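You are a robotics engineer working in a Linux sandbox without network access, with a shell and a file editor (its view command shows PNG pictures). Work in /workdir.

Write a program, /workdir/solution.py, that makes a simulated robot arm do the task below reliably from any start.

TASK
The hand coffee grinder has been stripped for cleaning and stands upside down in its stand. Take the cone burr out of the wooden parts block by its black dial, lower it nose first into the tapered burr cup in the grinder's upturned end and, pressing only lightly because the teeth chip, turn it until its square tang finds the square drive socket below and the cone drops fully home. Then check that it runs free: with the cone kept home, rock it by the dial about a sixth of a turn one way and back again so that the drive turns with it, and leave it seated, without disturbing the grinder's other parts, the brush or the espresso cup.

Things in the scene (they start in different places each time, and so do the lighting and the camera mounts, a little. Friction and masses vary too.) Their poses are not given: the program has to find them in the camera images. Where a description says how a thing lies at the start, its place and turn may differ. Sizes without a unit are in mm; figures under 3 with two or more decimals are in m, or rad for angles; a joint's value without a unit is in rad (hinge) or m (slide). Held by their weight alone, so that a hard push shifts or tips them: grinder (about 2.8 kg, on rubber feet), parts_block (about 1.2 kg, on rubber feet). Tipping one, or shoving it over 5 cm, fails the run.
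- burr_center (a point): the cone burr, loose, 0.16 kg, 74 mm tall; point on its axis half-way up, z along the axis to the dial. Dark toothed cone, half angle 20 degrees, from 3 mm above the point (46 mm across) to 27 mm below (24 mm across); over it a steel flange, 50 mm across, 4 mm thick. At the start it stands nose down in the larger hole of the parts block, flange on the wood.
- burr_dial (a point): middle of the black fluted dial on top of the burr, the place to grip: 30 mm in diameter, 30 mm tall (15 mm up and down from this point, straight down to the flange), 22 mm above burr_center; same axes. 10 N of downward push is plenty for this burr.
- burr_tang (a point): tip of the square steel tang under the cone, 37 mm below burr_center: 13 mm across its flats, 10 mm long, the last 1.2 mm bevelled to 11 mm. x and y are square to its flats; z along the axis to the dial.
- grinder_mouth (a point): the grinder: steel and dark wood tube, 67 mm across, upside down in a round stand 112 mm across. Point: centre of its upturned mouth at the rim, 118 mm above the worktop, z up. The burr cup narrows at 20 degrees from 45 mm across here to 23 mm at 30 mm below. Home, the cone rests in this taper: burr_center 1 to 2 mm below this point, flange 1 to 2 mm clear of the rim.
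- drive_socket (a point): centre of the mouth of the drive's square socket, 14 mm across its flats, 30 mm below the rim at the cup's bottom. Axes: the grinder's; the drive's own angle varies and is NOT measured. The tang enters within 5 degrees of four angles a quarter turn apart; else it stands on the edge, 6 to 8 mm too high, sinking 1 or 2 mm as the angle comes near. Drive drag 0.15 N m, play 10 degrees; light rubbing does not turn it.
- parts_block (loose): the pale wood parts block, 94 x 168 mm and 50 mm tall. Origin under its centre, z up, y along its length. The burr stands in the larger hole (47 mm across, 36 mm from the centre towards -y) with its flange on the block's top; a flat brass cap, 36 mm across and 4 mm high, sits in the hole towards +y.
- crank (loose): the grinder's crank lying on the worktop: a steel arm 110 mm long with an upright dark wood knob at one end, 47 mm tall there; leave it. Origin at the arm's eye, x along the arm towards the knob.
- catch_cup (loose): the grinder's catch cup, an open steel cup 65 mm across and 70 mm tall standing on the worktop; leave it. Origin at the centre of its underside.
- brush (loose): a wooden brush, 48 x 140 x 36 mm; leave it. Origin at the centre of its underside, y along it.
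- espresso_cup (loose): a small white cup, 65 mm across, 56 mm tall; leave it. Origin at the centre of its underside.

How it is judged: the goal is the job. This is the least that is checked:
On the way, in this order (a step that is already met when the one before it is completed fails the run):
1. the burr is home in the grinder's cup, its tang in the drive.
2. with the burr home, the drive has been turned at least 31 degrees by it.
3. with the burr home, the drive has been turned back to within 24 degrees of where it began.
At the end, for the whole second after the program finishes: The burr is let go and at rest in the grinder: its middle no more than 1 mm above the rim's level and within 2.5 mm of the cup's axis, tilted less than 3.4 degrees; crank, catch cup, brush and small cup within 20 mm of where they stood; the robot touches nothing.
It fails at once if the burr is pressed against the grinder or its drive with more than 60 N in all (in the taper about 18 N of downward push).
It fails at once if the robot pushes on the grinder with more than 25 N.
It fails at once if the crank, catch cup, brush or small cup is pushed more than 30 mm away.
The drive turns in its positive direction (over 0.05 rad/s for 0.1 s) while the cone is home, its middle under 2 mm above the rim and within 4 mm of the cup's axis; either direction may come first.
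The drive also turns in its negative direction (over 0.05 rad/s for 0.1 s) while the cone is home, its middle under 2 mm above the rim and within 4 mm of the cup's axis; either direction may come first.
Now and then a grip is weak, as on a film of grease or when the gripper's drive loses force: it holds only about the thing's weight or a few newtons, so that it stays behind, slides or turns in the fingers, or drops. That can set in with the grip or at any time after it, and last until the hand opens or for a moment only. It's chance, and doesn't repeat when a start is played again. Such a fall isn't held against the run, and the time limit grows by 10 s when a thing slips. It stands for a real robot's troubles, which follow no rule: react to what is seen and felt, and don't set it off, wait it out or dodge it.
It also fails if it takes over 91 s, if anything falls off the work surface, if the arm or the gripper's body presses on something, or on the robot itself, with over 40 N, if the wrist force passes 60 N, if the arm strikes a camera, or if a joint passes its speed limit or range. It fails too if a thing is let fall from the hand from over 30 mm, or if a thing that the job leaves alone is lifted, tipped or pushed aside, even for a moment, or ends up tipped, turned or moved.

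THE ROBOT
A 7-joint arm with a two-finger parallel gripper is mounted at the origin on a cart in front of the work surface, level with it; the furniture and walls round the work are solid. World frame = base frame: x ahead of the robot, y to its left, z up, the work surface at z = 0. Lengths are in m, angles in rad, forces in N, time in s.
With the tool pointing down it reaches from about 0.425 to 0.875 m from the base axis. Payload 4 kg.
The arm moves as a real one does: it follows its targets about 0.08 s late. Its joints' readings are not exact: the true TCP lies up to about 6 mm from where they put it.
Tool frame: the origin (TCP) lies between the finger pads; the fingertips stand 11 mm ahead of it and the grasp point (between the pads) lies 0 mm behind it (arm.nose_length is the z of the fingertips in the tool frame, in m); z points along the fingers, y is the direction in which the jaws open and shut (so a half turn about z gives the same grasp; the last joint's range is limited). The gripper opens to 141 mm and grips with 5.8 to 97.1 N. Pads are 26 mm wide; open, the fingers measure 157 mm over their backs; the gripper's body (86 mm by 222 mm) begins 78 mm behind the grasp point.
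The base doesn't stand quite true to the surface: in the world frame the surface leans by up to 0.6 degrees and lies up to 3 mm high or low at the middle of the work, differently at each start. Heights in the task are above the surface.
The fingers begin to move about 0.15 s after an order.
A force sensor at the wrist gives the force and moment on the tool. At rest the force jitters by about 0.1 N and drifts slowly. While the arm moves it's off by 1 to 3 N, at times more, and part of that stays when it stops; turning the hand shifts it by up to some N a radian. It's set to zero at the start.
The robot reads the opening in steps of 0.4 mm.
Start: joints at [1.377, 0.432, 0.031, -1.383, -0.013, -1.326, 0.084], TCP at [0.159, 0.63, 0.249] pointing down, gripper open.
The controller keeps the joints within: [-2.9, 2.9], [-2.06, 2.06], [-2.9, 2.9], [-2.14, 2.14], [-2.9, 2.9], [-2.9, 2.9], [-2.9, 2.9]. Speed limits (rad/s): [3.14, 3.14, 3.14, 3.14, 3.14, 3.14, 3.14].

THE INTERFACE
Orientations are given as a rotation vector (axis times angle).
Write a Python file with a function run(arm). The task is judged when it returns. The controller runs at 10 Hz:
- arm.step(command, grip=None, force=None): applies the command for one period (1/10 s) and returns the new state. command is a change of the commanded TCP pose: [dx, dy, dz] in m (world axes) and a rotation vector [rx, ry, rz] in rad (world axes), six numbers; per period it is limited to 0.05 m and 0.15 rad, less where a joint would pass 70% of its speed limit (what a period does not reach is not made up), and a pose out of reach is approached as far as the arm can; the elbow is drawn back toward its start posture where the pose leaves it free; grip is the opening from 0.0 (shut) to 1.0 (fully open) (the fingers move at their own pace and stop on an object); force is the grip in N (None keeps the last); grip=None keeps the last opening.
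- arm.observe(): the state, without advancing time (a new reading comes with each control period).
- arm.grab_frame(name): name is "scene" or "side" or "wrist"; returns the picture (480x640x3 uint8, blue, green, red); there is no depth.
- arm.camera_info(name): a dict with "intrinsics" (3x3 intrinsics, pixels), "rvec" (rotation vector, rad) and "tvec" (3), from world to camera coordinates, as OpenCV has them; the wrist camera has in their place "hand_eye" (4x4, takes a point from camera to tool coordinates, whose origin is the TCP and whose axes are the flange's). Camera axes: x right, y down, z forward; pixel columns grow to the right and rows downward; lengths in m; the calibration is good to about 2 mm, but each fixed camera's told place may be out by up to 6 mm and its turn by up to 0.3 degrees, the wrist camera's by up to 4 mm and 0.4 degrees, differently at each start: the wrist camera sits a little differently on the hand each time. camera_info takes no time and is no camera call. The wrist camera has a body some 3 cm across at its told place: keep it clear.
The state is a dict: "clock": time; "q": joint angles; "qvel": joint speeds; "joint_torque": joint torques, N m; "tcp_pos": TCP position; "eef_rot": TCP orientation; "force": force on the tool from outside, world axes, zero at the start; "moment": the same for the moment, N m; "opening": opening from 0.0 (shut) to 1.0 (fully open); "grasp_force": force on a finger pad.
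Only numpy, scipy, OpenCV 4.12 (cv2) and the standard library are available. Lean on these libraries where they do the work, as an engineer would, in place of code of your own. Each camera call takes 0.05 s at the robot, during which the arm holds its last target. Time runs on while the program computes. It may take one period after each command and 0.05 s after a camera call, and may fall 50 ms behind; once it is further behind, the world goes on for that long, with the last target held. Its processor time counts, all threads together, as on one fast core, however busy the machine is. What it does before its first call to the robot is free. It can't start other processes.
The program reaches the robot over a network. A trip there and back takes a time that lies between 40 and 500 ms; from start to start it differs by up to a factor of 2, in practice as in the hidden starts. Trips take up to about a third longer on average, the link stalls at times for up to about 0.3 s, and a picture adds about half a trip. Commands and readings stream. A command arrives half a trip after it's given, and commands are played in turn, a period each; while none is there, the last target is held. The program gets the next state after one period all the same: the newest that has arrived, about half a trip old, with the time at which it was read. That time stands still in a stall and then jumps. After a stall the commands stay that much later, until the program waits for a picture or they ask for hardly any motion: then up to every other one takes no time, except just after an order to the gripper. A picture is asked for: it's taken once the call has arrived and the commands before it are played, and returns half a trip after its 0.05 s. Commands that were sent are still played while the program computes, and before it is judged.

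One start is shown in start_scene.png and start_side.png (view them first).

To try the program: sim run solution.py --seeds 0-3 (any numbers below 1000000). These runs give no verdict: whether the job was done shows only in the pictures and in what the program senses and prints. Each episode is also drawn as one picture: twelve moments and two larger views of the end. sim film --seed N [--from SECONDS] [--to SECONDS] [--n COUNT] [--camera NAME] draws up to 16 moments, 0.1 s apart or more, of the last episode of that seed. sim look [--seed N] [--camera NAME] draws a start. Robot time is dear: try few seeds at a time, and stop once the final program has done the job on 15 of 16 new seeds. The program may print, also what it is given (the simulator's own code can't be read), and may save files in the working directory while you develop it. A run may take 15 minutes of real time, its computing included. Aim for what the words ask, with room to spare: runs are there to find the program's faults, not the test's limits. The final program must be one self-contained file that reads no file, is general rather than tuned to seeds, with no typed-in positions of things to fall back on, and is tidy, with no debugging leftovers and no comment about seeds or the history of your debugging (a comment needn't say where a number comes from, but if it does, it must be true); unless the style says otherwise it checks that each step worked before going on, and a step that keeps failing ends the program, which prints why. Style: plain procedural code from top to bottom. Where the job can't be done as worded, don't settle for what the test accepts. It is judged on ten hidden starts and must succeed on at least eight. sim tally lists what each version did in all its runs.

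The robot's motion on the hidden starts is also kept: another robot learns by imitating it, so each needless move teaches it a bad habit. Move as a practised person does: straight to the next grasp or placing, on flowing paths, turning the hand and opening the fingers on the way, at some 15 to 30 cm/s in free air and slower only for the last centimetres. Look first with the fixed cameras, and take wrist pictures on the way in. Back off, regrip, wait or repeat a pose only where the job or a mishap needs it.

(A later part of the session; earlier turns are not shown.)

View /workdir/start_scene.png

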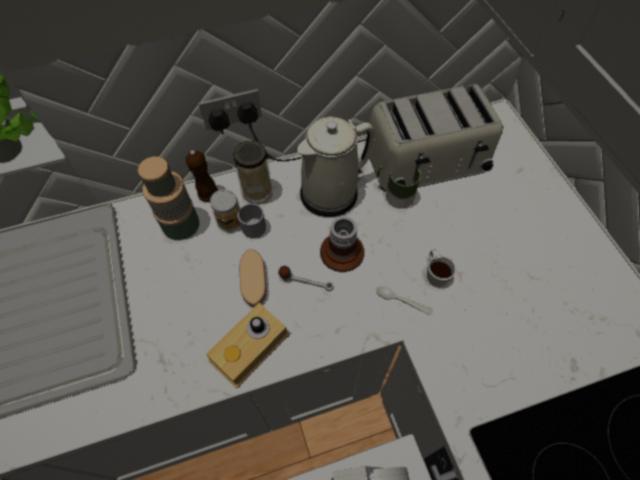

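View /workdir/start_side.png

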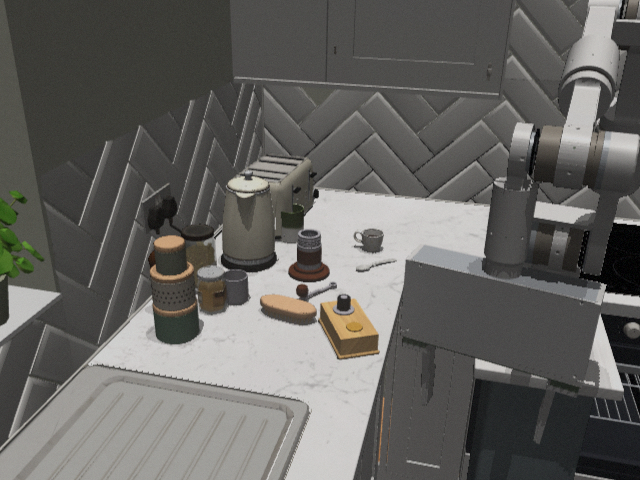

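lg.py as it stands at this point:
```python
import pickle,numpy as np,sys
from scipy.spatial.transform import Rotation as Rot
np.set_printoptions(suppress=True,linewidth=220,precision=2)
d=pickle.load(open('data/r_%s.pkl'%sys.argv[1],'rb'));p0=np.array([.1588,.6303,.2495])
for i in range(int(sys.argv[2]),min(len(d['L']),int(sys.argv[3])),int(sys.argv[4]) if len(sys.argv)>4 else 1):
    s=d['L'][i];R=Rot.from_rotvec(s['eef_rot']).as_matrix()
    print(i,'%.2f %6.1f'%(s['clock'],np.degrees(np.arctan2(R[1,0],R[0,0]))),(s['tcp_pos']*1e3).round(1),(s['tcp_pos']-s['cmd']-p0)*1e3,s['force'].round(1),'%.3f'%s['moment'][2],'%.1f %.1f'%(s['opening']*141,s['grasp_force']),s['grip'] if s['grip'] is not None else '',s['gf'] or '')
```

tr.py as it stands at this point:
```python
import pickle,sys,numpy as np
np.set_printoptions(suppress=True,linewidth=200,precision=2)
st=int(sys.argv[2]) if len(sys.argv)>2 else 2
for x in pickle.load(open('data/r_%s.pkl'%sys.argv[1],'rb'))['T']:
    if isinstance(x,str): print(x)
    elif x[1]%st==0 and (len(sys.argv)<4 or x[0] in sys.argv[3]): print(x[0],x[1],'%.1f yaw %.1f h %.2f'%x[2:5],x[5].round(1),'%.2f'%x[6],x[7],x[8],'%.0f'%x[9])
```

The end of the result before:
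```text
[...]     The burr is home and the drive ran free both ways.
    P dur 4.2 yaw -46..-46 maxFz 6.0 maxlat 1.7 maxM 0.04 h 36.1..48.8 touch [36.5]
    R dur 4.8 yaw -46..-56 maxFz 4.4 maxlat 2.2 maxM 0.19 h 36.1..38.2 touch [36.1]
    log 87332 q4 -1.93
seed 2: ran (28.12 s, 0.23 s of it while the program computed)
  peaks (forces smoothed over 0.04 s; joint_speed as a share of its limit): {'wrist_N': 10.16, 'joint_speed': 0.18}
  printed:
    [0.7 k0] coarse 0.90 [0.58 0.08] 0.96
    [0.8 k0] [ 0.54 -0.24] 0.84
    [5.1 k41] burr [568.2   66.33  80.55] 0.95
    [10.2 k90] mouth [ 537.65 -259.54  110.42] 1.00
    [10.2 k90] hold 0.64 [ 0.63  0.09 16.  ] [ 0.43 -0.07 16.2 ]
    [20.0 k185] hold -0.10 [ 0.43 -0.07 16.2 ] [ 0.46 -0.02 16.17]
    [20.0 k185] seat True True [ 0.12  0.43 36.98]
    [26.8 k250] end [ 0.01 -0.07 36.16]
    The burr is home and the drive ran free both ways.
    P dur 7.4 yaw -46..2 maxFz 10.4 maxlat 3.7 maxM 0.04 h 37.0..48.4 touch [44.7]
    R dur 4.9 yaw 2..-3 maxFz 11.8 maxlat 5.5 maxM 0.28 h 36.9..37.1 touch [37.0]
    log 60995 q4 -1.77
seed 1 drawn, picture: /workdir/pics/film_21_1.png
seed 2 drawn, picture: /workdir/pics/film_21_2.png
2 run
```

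```bash
cd /workdir; python lg.py 87332 24 100; python tr.py 60995; python tr.py 87332 2 R
```

```text
24 3.52   20.6 [458.6 160.2 184.5] [-28.57  37.69  20.57] [-5.7 -0.7  0.2] 0.007 59.1 0.0 0.42 
25 3.61   18.3 [470.1 141.7 177.2] [-24.66  30.8   22.28] [-3.1 -0.3 -1.7] 0.006 59.1 0.0 0.42 
26 3.72   15.9 [481.6 122.6 168.2] [-18.37  19.87  22.17] [-3.3 -0.3  0.1] 0.002 59.1 0.0 0.42 
27 3.81   14.1 [489.4 109.8 160.3] [-13.67  11.81  22.42] [-3.4 -1.   0.1] 0.005 59.1 0.0 0.42 
28 3.90   12.8 [495.6 100.6 152.5] [-8.85  4.78 21.07] [-4.8 -0.8 -0.1] -0.004 59.1 0.0 0.42 
29 4.01   11.9 [502.3  96.3 143.8] [-2.56  1.18 16.56] [-4.3  0.3 -0.7] 0.003 59.1 0.0 0.42 
30 4.11   11.2 [506.8  95.2 136.3] [ 1.81  0.22 11.35] [-2.1  0.2 -0.4] -0.001 59.1 0.0 0.42 
31 4.21   10.8 [506.1  95.  130.2] [ 1.1  -0.04  6.1 ] [-3.5 -0.7 -0.3] -0.012 59.1 0.0 0.42 
32 4.31   10.5 [504.5  95.6 126.4] [-0.53  0.58  2.42] [-3.4 -0.  -0.3] -0.009 59.1 0.0 0.42 
33 4.42   10.4 [504.4  95.9 124.5] [-0.56  0.94  0.47] [-3.9 -0.3  0.2] 0.000 59.1 0.0  
34 4.51   10.5 [504.4  96.2 123.3] [-0.64  1.17 -0.71] [-4.  -0.3 -0. ] -0.007 59.1 0.0  
35 4.61   10.5 [504.2  96.5 122.2] [-0.85  1.47 -1.79] [-3.8 -0.2 -0.2] -0.009 59.1 0.0  
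36 4.70   10.6 [504.1  96.8 122.2] [-0.9   1.83 -1.78] [-4.1 -0.6 -0.2] -0.009 59.1 0.0  
37 4.81   10.6 [504.2  97.3 122.8] [-0.77  2.33 -1.19] [-4.2  0.6  0.2] -0.002 59.1 0.0  
38 4.90   10.5 [504.5  96.4 123.3] [-0.47  1.4  -0.71] [-4.  -0.4  0.5] -0.001 59.1 0.0  
39 5.01   10.5 [504.8  95.7 123.7] [-0.24  0.69 -0.35] [-4.2 -0.3  0.1] -0.011 59.1 0.0  
40 5.12   10.4 [504.9  95.2 123.9] [-0.1   0.24 -0.15] [-3.8 -0.3  0.3] -0.000 59.1 0.0  
41 5.49   10.4 [505.   94.9 124. ] [ 0.04 -0.05  0.44] [-3.7 -0.1  0.2] -0.007 59.1 0.0  
42 5.58   10.4 [505.   94.9 124. ] [0.27 0.35 4.06] [-4.1 -0.   0.5] -0.002 59.1 0.0  
43 5.69   10.4 [505.   95.  123.6] [ 0.76  1.19 11.75] [-4.2 -0.2  0.7] -0.005 59.1 0.0  
44 5.78   10.4 [505.   94.8 121.8] [ 1.25  1.95 21.3 ] [-4.1 -0.2  0.3] -0.013 59.1 0.0  
45 5.89   10.3 [505.3  94.3 116.8] [ 1.92  2.   27.03] [-4.2  0.1  0.3] -0.010 59.1 0.0  
46 5.99   10.4 [504.7  92.9 106.3] [ 1.51  0.94 25.72] [-5.2 -1.1  0.3] -0.011 59.1 0.0  
47 6.09   10.4 [503.8  92.1  94.5] [ 0.72  0.36 21.01] [-3.7  0.4  0. ] -0.008 59.1 0.0  
48 6.19   10.4 [503.3  91.8  84.2] [ 0.24  0.07 15.42] [-4.   0.7 -0.3] -0.004 59.1 0.0  
49 6.29   10.4 [503.1  91.6  76.1] [ 0.03 -0.08  9.94] [-3.7 -0.1 -0.4] -0.005 59.1 0.0  
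50 6.39   10.4 [503.   91.6  70.4] [-0.03 -0.11  5.27] [-4.3  0.2 -0. ] -0.011 59.1 0.0  
51 6.49   10.4 [503.   91.6  67. ] [-0.02 -0.08  2.01] [-3.5 -0.5 -0.6] -0.008 59.1 0.0  
52 6.59   10.4 [503.   91.8  65.5] [-0.01  0.09  0.47] [-3.6 -0.1 -0.2] -0.008 59.1 0.0 0.0 18.0
53 6.69   10.4 [503.   92.1  65. ] [-0.04  0.36  0.01] [-3.7 -0.2  0.6] -0.008 59.1 0.0 0.0 18.0
54 6.80   10.4 [502.9  92.2  64.7] [-0.17  0.48 -0.31] [-3.8  0.1 -0.3] -0.002 59.1 0.0 0.0 18.0
55 6.89   10.4 [502.9  92.   64.5] [-0.2   0.27 -0.51] [-3.7 -0.2  0.1] -0.003 51.5 0.0 0.0 18.0
56 6.99   10.4 [502.8  91.8  64.3] [-0.27  0.11 -0.74] [-3.5  0.1  0.1] -0.000 38.0 0.0 0.0 18.0
57 7.09   10.4 [502.8  91.7  64.2] [-0.29  0.01 -0.88] [-3.9 -0.   2. ] -0.002 29.7 18.0 0.0 18.0
58 7.18   10.4 [502.8  91.7  64.1] [-0.27  0.01 -0.92] [-5.5  0.   5.5] -0.010 29.7 18.0 0.0 18.0
59 7.29   10.4 [502.9  91.7  63.8] [-0.17  0.04 -1.5 ] [-3.5 -0.1  0.7] -0.009 29.7 11.0  
60 7.40   10.4 [502.9  91.8  63.8] [-0.17  0.04 -3.5 ] [-3.4  0.  -0.5] -0.010 29.7 10.5  
61 7.49   10.3 [502.8  91.7  64. ] [-0.22  0.03 -8.56] [-3.9  0.  -1. ] 0.006 29.7 10.5  
62 7.59   10.2 [502.7  91.7  65.4] [ -0.35   0.03 -16.86] [-3.9  0.3 -1.2] 0.001 29.7 10.5  
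63 7.69    9.4 [501.8  91.6  68.5] [ -1.43   0.   -28.06] [-3.9 -1.  -1.8] 0.009 29.7 10.5  
64 7.79    7.7 [500.9  91.5  76.4] [ -2.96   0.44 -38.7 ] [-4.9 -0.7 -0.5] 0.004 29.7 10.5  
65 7.89    5.1 [500.9  91.6  88.8] [ -4.91   2.27 -48.13] [-4.3  0.4 -2.1] 0.002 29.3 10.4  
66 7.99    1.5 [501.2  91.3 105.7] [ -9.65   6.42 -53.9 ] [-5.1  0.7  1.1] -0.015 6.7 0.0  
67 8.09   -2.9 [502.8  90.2 126.1] [ -8.05   5.25 -33.37] [-5.1  0.8 -0.5] -0.022 0.8 0.0 0.42 
68 8.19   -7.7 [506.7  87.2 148.3] [ -3.81   2.03 -10.07] [-5.8  2.2  0.1] -0.029 0.4 0.0 0.42 
69 8.29  -10.2 [512.4  84.1 159.1] [ 2.54 -1.65  3.41] [-4.5  1.2  2.5] -0.036 0.4 0.0 0.42 
70 8.39  -10.3 [510.   81.6 158.9] [ 1.36 -5.24  8.13] [-6.4 -0.1 -0.7] -0.036 7.1 0.0 0.42 
71 8.49   -9.1 [511.6  83.3 157.7] [ 4.65 -4.99 13.85] [-4.3  1.  -0. ] -0.031 20.6 0.0 0.42 
72 8.60   -6.6 [510.3  86.2 153.1] [ 4.72 -3.32 15.81] [-5.3  1.6 -0.3] -0.024 35.7 0.0 0.42 
73 8.69   -3.6 [508.1  88.6 147.9] [ 3.57 -1.88 16.1 ] [-4.9  0.2 -0.8] -0.024 48.8 0.0 0.42 
74 8.79   -0.0 [505.4  91.1 142.1] [ 1.64  0.06 14.73] [-4.1  0.1 -0.5] -0.017 57.9 0.0 0.42 
75 8.89    3.2 [504.4  92.9 137.1] [ 1.03  1.43 13.11] [-4.8 -0.7 -0.3] -0.011 59.1 0.0 0.42 
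76 9.00    5.9 [503.5  93.6 132.1] [ 0.38  1.93 10.49] [-4.3 -0.3 -0.4] -0.012 59.1 0.0 0.42 
77 9.09    7.6 [503.2  94.  128.6] [0.11 2.26 8.44] [-4.1 -0.3 -0.2] -0.012 59.1 0.0 0.42 
78 9.20    9.0 [503.   93.6 124.6] [-0.02  1.85  5.28] [-3.5  0.1  0.6] -0.008 59.1 0.0 0.42 
79 9.29    9.7 [502.9  92.9 122.1] [-0.11  1.24  3.07] [-3.9  0.8 -0. ] 0.004 59.1 0.0 0.42 
80 9.39   10.2 [503.   92.4 120.4] [-0.11  0.64  1.4 ] [-4.3 -0.1 -0.3] -0.000 59.1 0.0 0.42 
81 9.49   10.4 [503.   91.9 119.6] [-0.06  0.24  0.53] [-3.9 -0.  -0.2] -0.013 59.1 0.0  
82 9.59   10.4 [503.   91.7 119.2] [-0.02  0.02  0.19] [-3.9 -0.   0.3] -0.005 59.1 0.0  
83 9.98   10.4 [503.   91.6 118.8] [-0.06 -0.08  0.26] [-4.   0.1  0.3] -0.012 59.1 0.0  
84 10.08   10.4 [503.   91.6 118.8] [-0.04 -0.08  4.36] [-3.8 -0.2  0.5] -0.005 59.1 0.0  
85 10.18   10.4 [503.1  91.7 118.5] [ 0.04  0.01 13.3 ] [-4.  -0.   0.8] -0.010 59.1 0.0  
86 10.28   10.4 [503.4  91.7 115.3] [ 0.38  0.03 22.32] [-3.5 -0.8  1.4] -0.003 59.1 0.0  
87 10.38   10.4 [503.5  91.4 107.9] [ 0.46 -0.3  25.28] [-3.6 -0.4  0.9] -0.010 59.1 0.0  
88 10.47   10.4 [503.3  91.2  96.3] [ 0.25 -0.48 21.68] [-3.1 -0.5 -0.2] -0.004 59.1 0.0  
89 10.58   10.4 [502.9  91.4  84.3] [-0.17 -0.34 15.07] [-3.5  0.3 -0.7] -0.004 59.1 0.0  
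90 10.68   10.4 [502.8  91.4  76.5] [-0.25 -0.26 10.26] [-4.3 -0.6 -0.5] -0.010 59.1 0.0  
91 10.78   10.4 [503.   91.5  70.9] [-0.07 -0.17  5.75] [-4.2  0.2 -0.1] -0.011 59.1 0.0  
92 10.88   10.4 [503.   91.6  67.2] [-0.06 -0.11  2.2 ] [-3.7  0.   0.1] -0.007 59.1 0.0  
93 10.97   10.4 [503.1  91.7  65.6] [ 0.   -0.06  0.52] [-3.5 -0.2  0.3] 0.000 59.1 0.0 0.0 18.0
94 11.07   10.4 [503.1  91.7  65.1] [ 0.06 -0.01  0.12] [-3.8 -0.   0.1] 0.003 59.1 0.0 0.0 18.0
95 11.18   10.4 [503.1  91.8  65.1] [0.07 0.08 0.04] [-3.7 -0.1 -0. ] -0.003 59.1 0.0 0.0 18.0
96 11.28   10.4 [503.1  91.9  65. ] [-0.01  0.14 -0.04] [-3.6 -0.2  0.1] -0.004 50.3 0.0 0.0 18.0
97 11.38   10.4 [503.   91.9  64.9] [-0.06  0.19 -0.1 ] [-3.4 -0.1  0.1] -0.005 38.0 0.0 0.0 18.0
98 11.47   10.4 [503.   91.9  64.9] [-0.09  0.18 -0.14] [-3.8 -0.5  0.6] 0.001 29.7 18.0 0.0 18.0
99 11.57   10.4 [503.   91.9  64.9] [-0.09  0.19 -0.15] [-4.  -0.6  1.1] -0.000 29.7 18.0 0.0 18.0
[0.7 k0] coarse 0.90 [0.58 0.08] 0.96
[0.8 k0] [ 0.54 -0.24] 0.84
[5.1 k41] burr [568.2   66.33  80.55] 0.95
[10.2 k90] mouth [ 537.65 -259.54  110.42] 1.00
[10.2 k90] hold 0.64 [ 0.63  0.09 16.  ] [ 0.43 -0.07 16.2 ]
P 110 12.2 yaw -45.7 h 47.83 [ 0.5 -0.1  0.2] 0.00 [0. 0.] [0.04 0.2 ] 18
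P 112 12.4 yaw -45.8 h 46.69 [0.3 0.1 0.2] 0.01 [0. 0.] [-0.14 -0.06] 18
P 114 12.6 yaw -45.8 h 45.41 [ 0.3 -0.2  0.3] 0.00 [0. 0.] [-0.18 -0.03] 18
P 116 12.8 yaw -45.8 h 44.75 [-0.9  0.6  6.7] 0.01 [0. 0.] [ 0.08 -0.27] 18
P 118 13.0 yaw -44.8 h 44.42 [-1.4  1.  10.4] -0.02 [-0.01  0.01] [ 0.29 -0.47] 18
P 120 13.2 yaw -42.0 h 44.43 [-1.4  0.7  9.6] -0.03 [-0.02  0.01] [ 0.33 -0.55] 18
P 122 13.4 yaw -39.0 h 44.55 [-1.3  0.2  8.7] -0.02 [-0.02  0.01] [ 0.38 -0.66] 18
P 124 13.6 yaw -36.0 h 44.65 [-0.6  0.1  8. ] -0.02 [-0.02  0.01] [ 0.36 -0.75] 18
P 126 13.8 yaw -33.1 h 44.70 [-0.4 -0.1  7. ] -0.02 [-0.02  0.01] [ 0.26 -0.83] 18
P 128 14.0 yaw -30.1 h 44.71 [-1.2 -0.4  6.7] -0.02 [-0.02  0.01] [ 0.24 -0.91] 18
P 130 14.2 yaw -27.1 h 44.70 [-1.   0.2  6.8] -0.02 [-0.02  0.01] [ 0.22 -0.97] 18
P 132 14.4 yaw -24.1 h 44.69 [-0.5  0.1  7. ] -0.02 [-0.02  0.01] [ 0.21 -1.02] 18
P 134 14.6 yaw -21.2 h 44.67 [-1.   0.6  7.5] -0.02 [-0.02  0.01] [ 0.21 -1.06] 18
P 136 14.8 yaw -18.2 h 44.64 [-1.4 -0.1  6.8] -0.03 [-0.02  0.01] [ 0.21 -1.1 ] 18
P 138 15.0 yaw -15.3 h 44.62 [-1.3  0.   7.3] -0.03 [-0.02  0.01] [ 0.2  -1.14] 18
P 140 15.2 yaw -12.2 h 44.59 [-1.   0.4  6.7] -0.03 [-0.03  0.01] [ 0.19 -1.19] 18
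P 142 15.4 yaw -9.3 h 44.55 [-0.4 -0.   7.3] -0.02 [-0.03  0.01] [ 0.18 -1.22] 18
P 144 15.6 yaw -6.3 h 44.51 [-1.  -0.3  7.1] -0.02 [-0.03  0.01] [ 0.17 -1.24] 18
P 146 15.8 yaw -3.2 h 43.97 [-0.8  0.9  3.8] -0.01 [-0.03  0.01] [ 0.06 -0.53] 18
P 148 16.0 yaw -0.1 h 43.15 [-0.3 -0.3  0.9] -0.01 [-0.03  0.01] [-0.44  0.39] 18
P 150 16.2 yaw 1.6 h 42.78 [-0.3  0.   0.3] -0.01 [-0.03  0.01] [-0.1   0.12] 18
P 152 16.4 yaw 1.8 h 42.90 [-0.1  0.3  0.2] -0.00 [-0.03  0.01] [-0.16 -0.01] 18
P 154 16.6 yaw 1.7 h 43.01 [-0.   0.5 -0.2] -0.01 [-0.03  0.01] [-0.25 -0.  ] 18
P 156 16.8 yaw 1.7 h 43.05 [0.1 0.  0.3] -0.01 [-0.03  0.01] [-0.34  0.05] 18
P 158 17.0 yaw 1.7 h 42.05 [0.  0.1 0. ] -0.01 [-0.03  0.01] [-0.2   0.08] 18
P 160 17.2 yaw 1.7 h 41.99 [-0.4  0.1  0. ] -0.00 [-0.03  0.01] [-0.07 -0.02] 18
P 162 17.4 yaw 1.7 h 41.09 [-0.4  0.5 -0.1] -0.01 [-0.03  0.01] [-0.35  0.21] 18
P 164 17.6 yaw 1.7 h 40.79 [-0.3  0.2  0.3] -0.00 [-0.03  0.01] [-0.37  0.23] 18
P 166 17.8 yaw 1.7 h 40.02 [-0.1  0.1 -0.1] -0.01 [-0.03  0.01] [-0.1  0. ] 18
P 168 18.0 yaw 1.7 h 39.58 [-0.6 -0.1  0.3] -0.01 [-0.03  0.01] [-0.11  0.01] 18
P 170 18.2 yaw 1.7 h 38.93 [-0.3  0.4  0.4] -0.01 [-0.03  0.01] [-0.04 -0.02] 18
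P 172 18.4 yaw 1.7 h 38.44 [-0.6  0.1  0.3] -0.01 [-0.03  0.01] [-0.05 -0.01] 18
P 174 18.6 yaw 1.7 h 37.92 [-0.6  0.5  0.5] -0.01 [-0.03  0.01] [-0.03  0.14] 18
P 176 18.8 yaw 1.7 h 37.47 [-0.1  1.   0.9] -0.01 [-0.03  0.01] [-0.05  0.29] 18
P 178 19.0 yaw 1.7 h 37.16 [-0.5  1.8  1.6] -0.01 [-0.03  0.02] [0.04 0.37] 18
P 180 19.2 yaw 1.7 h 37.00 [-1.6  2.7  5.6] -0.00 [-0.06  0.08] [0.11 0.36] 18
P 182 19.4 yaw 1.7 h 36.96 [-1.7  3.2  7.6] 0.00 [-0.12  0.19] [0.11 0.35] 18
[20.0 k185] hold -0.10 [ 0.43 -0.07 16.2 ] [ 0.46 -0.02 16.17]
[20.0 k185] seat True True [ 0.12  0.43 36.98]
R 186 20.1 yaw 1.7 h 36.97 [-1.3  2.4  4. ] 0.00 [0.61 0.  ] [ 0.02 -0.01] 18
R 188 20.3 yaw 0.9 h 37.02 [-0.4  1.5  2.1] 0.05 [0.65 0.  ] [-0.03 -0.01] 18
R 190 20.5 yaw -2.9 h 37.12 [-0.9  1.4  0.4] 0.00 [0.56 0.  ] [-0.08 -0.04] 18
R 192 20.7 yaw -9.0 h 37.09 [0.5 1.6 0.6] 0.16 [ 0.48 -3.28] [-0.07 -0.04] 18
R 194 20.9 yaw -15.5 h 37.09 [-1.   0.1  1.5] 0.16 [ 0.45 -9.85] [-0.05 -0.11] 18
R 196 21.1 yaw -22.7 h 37.09 [-0.6  1.4  1.9] 0.16 [  0.44 -17.02] [-0.08 -0.14] 18
R 198 21.3 yaw -29.6 h 37.10 [-0.4  1.9  1.4] 0.17 [  0.41 -23.89] [-0.08 -0.21] 18
R 200 21.5 yaw -36.5 h 37.10 [0.1 0.9 1.7] 0.16 [  0.38 -30.77] [-0.14 -0.24] 18
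R 202 21.7 yaw -43.3 h 37.10 [-0.8  0.5  2.3] 0.17 [  0.37 -37.64] [-0.14 -0.3 ] 18
R 204 21.9 yaw -50.2 h 37.11 [-0.   0.   2.7] 0.18 [  0.37 -44.52] [-0.19 -0.33] 18
R 206 22.1 yaw -56.9 h 37.11 [-0.1  0.4  2.5] 0.18 [  0.39 -51.19] [-0.22 -0.37] 18
R 208 22.3 yaw -61.5 h 37.13 [0.  0.6 2. ] 0.19 [  0.41 -55.79] [-0.22 -0.38] 18
R 210 22.5 yaw -63.8 h 37.11 [-0.5  0.5  2.9] 0.20 [  0.44 -58.13] [-0.24 -0.41] 18
R 212 22.7 yaw -64.6 h 36.93 [-3.1  1.7 11.8] 0.18 [  0.87 -58.93] [-0.11 -0.43] 18
R 214 22.9 yaw -63.7 h 36.99 [-5.   2.3  7.4] 0.01 [  1.2  -58.93] [-0.01 -0.46] 18
R 216 23.1 yaw -59.8 h 37.00 [-3.3  1.   4.5] -0.10 [  1.2  -55.04] [-0.04 -0.37] 18
R 218 23.3 yaw -53.4 h 36.98 [-1.7  0.9  3.5] -0.06 [  1.2  -55.04] [-0.04 -0.3 ] 18
R 220 23.5 yaw -46.7 h 36.97 [-2.   0.7  4. ] -0.28 [  1.2  -48.29] [-0.02 -0.26] 18
R 222 23.7 yaw -39.8 h 36.95 [-1.6  1.2  3.2] -0.23 [  1.2 -41.4] [ 0.02 -0.22] 18
R 224 23.9 yaw -33.2 h 36.94 [-2.2  1.3  3.9] -0.26 [  1.2  -34.82] [ 0.04 -0.19] 18
R 226 24.1 yaw -26.0 h 36.93 [-1.2  1.6  3.3] -0.23 [  1.2  -27.65] [ 0.07 -0.14] 18
R 228 24.3 yaw -19.2 h 36.93 [-2.1  0.7  2.6] -0.24 [  1.2  -20.78] [ 0.09 -0.1 ] 18
R 230 24.5 yaw -13.4 h 36.94 [-2.   0.8  3.1] -0.25 [  1.2  -14.99] [ 0.1  -0.07] 18
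R 232 24.7 yaw -6.9 h 36.92 [-2.5  0.5  2.7] -0.24 [ 1.2  -8.57] [ 0.11 -0.03] 18
R 234 24.9 yaw -2.6 h 36.93 [-1.8  1.7  3.2] -0.26 [ 1.2  -4.23] [ 0.11 -0.01] 18
[26.8 k250] end [ 0.01 -0.07 36.16]
[0.9 k0] coarse 0.93 [0.51 0.1 ] 0.97
[1.0 k0] [ 0.63 -0.06] 0.80
[5.4 k41] burr [503.06  91.71  79.03] 1.00
[9.9 k83] burr [503.06  91.71  79.03] 0.98
[14.7 k128] mouth [624.63 -63.78 111.27] 1.00
[14.7 k128] hold 0.56 [ 0.05 -0.2  14.14] [-0.13 -0.05 14.31]
[21.0 k189] hold 0.15 [-0.13 -0.05 14.31] [-0.18 -0.05 14.35]
[21.0 k189] seat True True [-0.    0.28 36.13]
R 190 21.1 yaw -45.9 h 36.13 [-1.6 -0.8  3.8] -0.04 [0.63 0.  ] [-0.  0.] 18
R 192 21.3 yaw -45.5 h 36.17 [-2.2 -0.4  2.8] -0.10 [0.7  0.47] [-0.02  0.01] 18
R 194 21.6 yaw -42.3 h 36.21 [-1.7  0.4  1.4] -0.17 [0.68 3.58] [-0.04  0.02] 18
R 196 21.7 yaw -36.9 h 36.22 [-0.9 -0.4  0.7] -0.17 [0.61 9.06] [-0.08  0.  ] 18
R 198 21.9 yaw -30.0 h 36.22 [-0.  -0.2 -0.4] -0.17 [ 0.5 15.9] [-0.12  0.04] 18
R 200 22.1 yaw -23.1 h 36.21 [ 0.5  0.5 -0.5] -0.16 [ 0.37 22.78] [-0.07  0.06] 18
R 202 22.3 yaw -16.3 h 36.19 [-0.3  0.1  1. ] -0.16 [ 0.3  29.66] [-0.02  0.09] 18
R 204 22.6 yaw -9.1 h 36.18 [0.1 0.2 0.8] -0.16 [ 0.3  36.82] [0.   0.16] 18
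R 206 22.8 yaw -2.2 h 36.17 [0.7 0.  0.8] -0.15 [ 0.3 43.7] [0.01 0.22] 18
R 208 22.9 yaw 4.6 h 36.17 [0.6 1.  1.9] -0.15 [ 0.3  50.54] [0.   0.29] 18
R 210 23.1 yaw 9.6 h 36.17 [0.1 0.4 0.7] -0.16 [ 0.3  55.54] [-0.01  0.33] 18
R 212 23.4 yaw 12.3 h 36.18 [-0.   0.2  1. ] -0.15 [ 0.3  58.25] [-0.02  0.36] 18
R 214 23.5 yaw 12.8 h 36.22 [ 0.4  0.4 -0.7] -0.14 [ 0.3  58.78] [-0.1   0.46] 18
R 216 23.7 yaw 10.6 h 36.78 [ 0.1 -0.1 -2.6] -0.01 [ 0.3  58.78] [-0.4   0.35] 18
R 218 23.9 yaw 5.7 h 38.12 [ 0.8  0.2 -0.4] 0.00 [ 0.3  58.78] [-0.52  0.31] 18
R 220 24.1 yaw -0.8 h 38.18 [-0.3  0.5  0. ] 0.00 [ 0.3  58.78] [-0.23  0.31] 18
R 222 24.3 yaw -7.4 h 38.19 [ 0.7 -1.7 -0.2] 0.15 [ 0.3  52.26] [-0.25  0.26] 18
R 224 24.6 yaw -14.5 h 38.20 [ 0.5 -0.7 -0.7] 0.16 [ 0.3  45.09] [-0.26  0.19] 18
R 226 24.8 yaw -21.4 h 38.20 [ 0.8  0.  -1.4] 0.16 [ 0.3  38.22] [-0.28  0.14] 18
R 228 24.9 yaw -28.0 h 38.21 [ 0.4 -0.3 -0.7] 0.16 [ 0.3  31.62] [-0.3   0.08] 18
R 230 25.1 yaw -34.9 h 38.21 [ 0.8 -0.5  0.6] 0.16 [ 0.3  24.74] [-0.33  0.03] 18
R 232 25.3 yaw -41.8 h 38.22 [-0.1 -0.6 -0.1] 0.15 [ 0.3  17.86] [-0.37 -0.01] 18
R 234 25.5 yaw -48.6 h 38.23 [ 0.  -1.1 -0.9] 0.15 [ 0.3 11. ] [-0.4  -0.04] 18
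R 236 25.7 yaw -53.8 h 38.23 [ 0.5 -1.2 -0. ] 0.15 [0.3  5.79] [-0.43 -0.04] 18
[27.7 k253] end [ 0.6   0.39 35.75]
```

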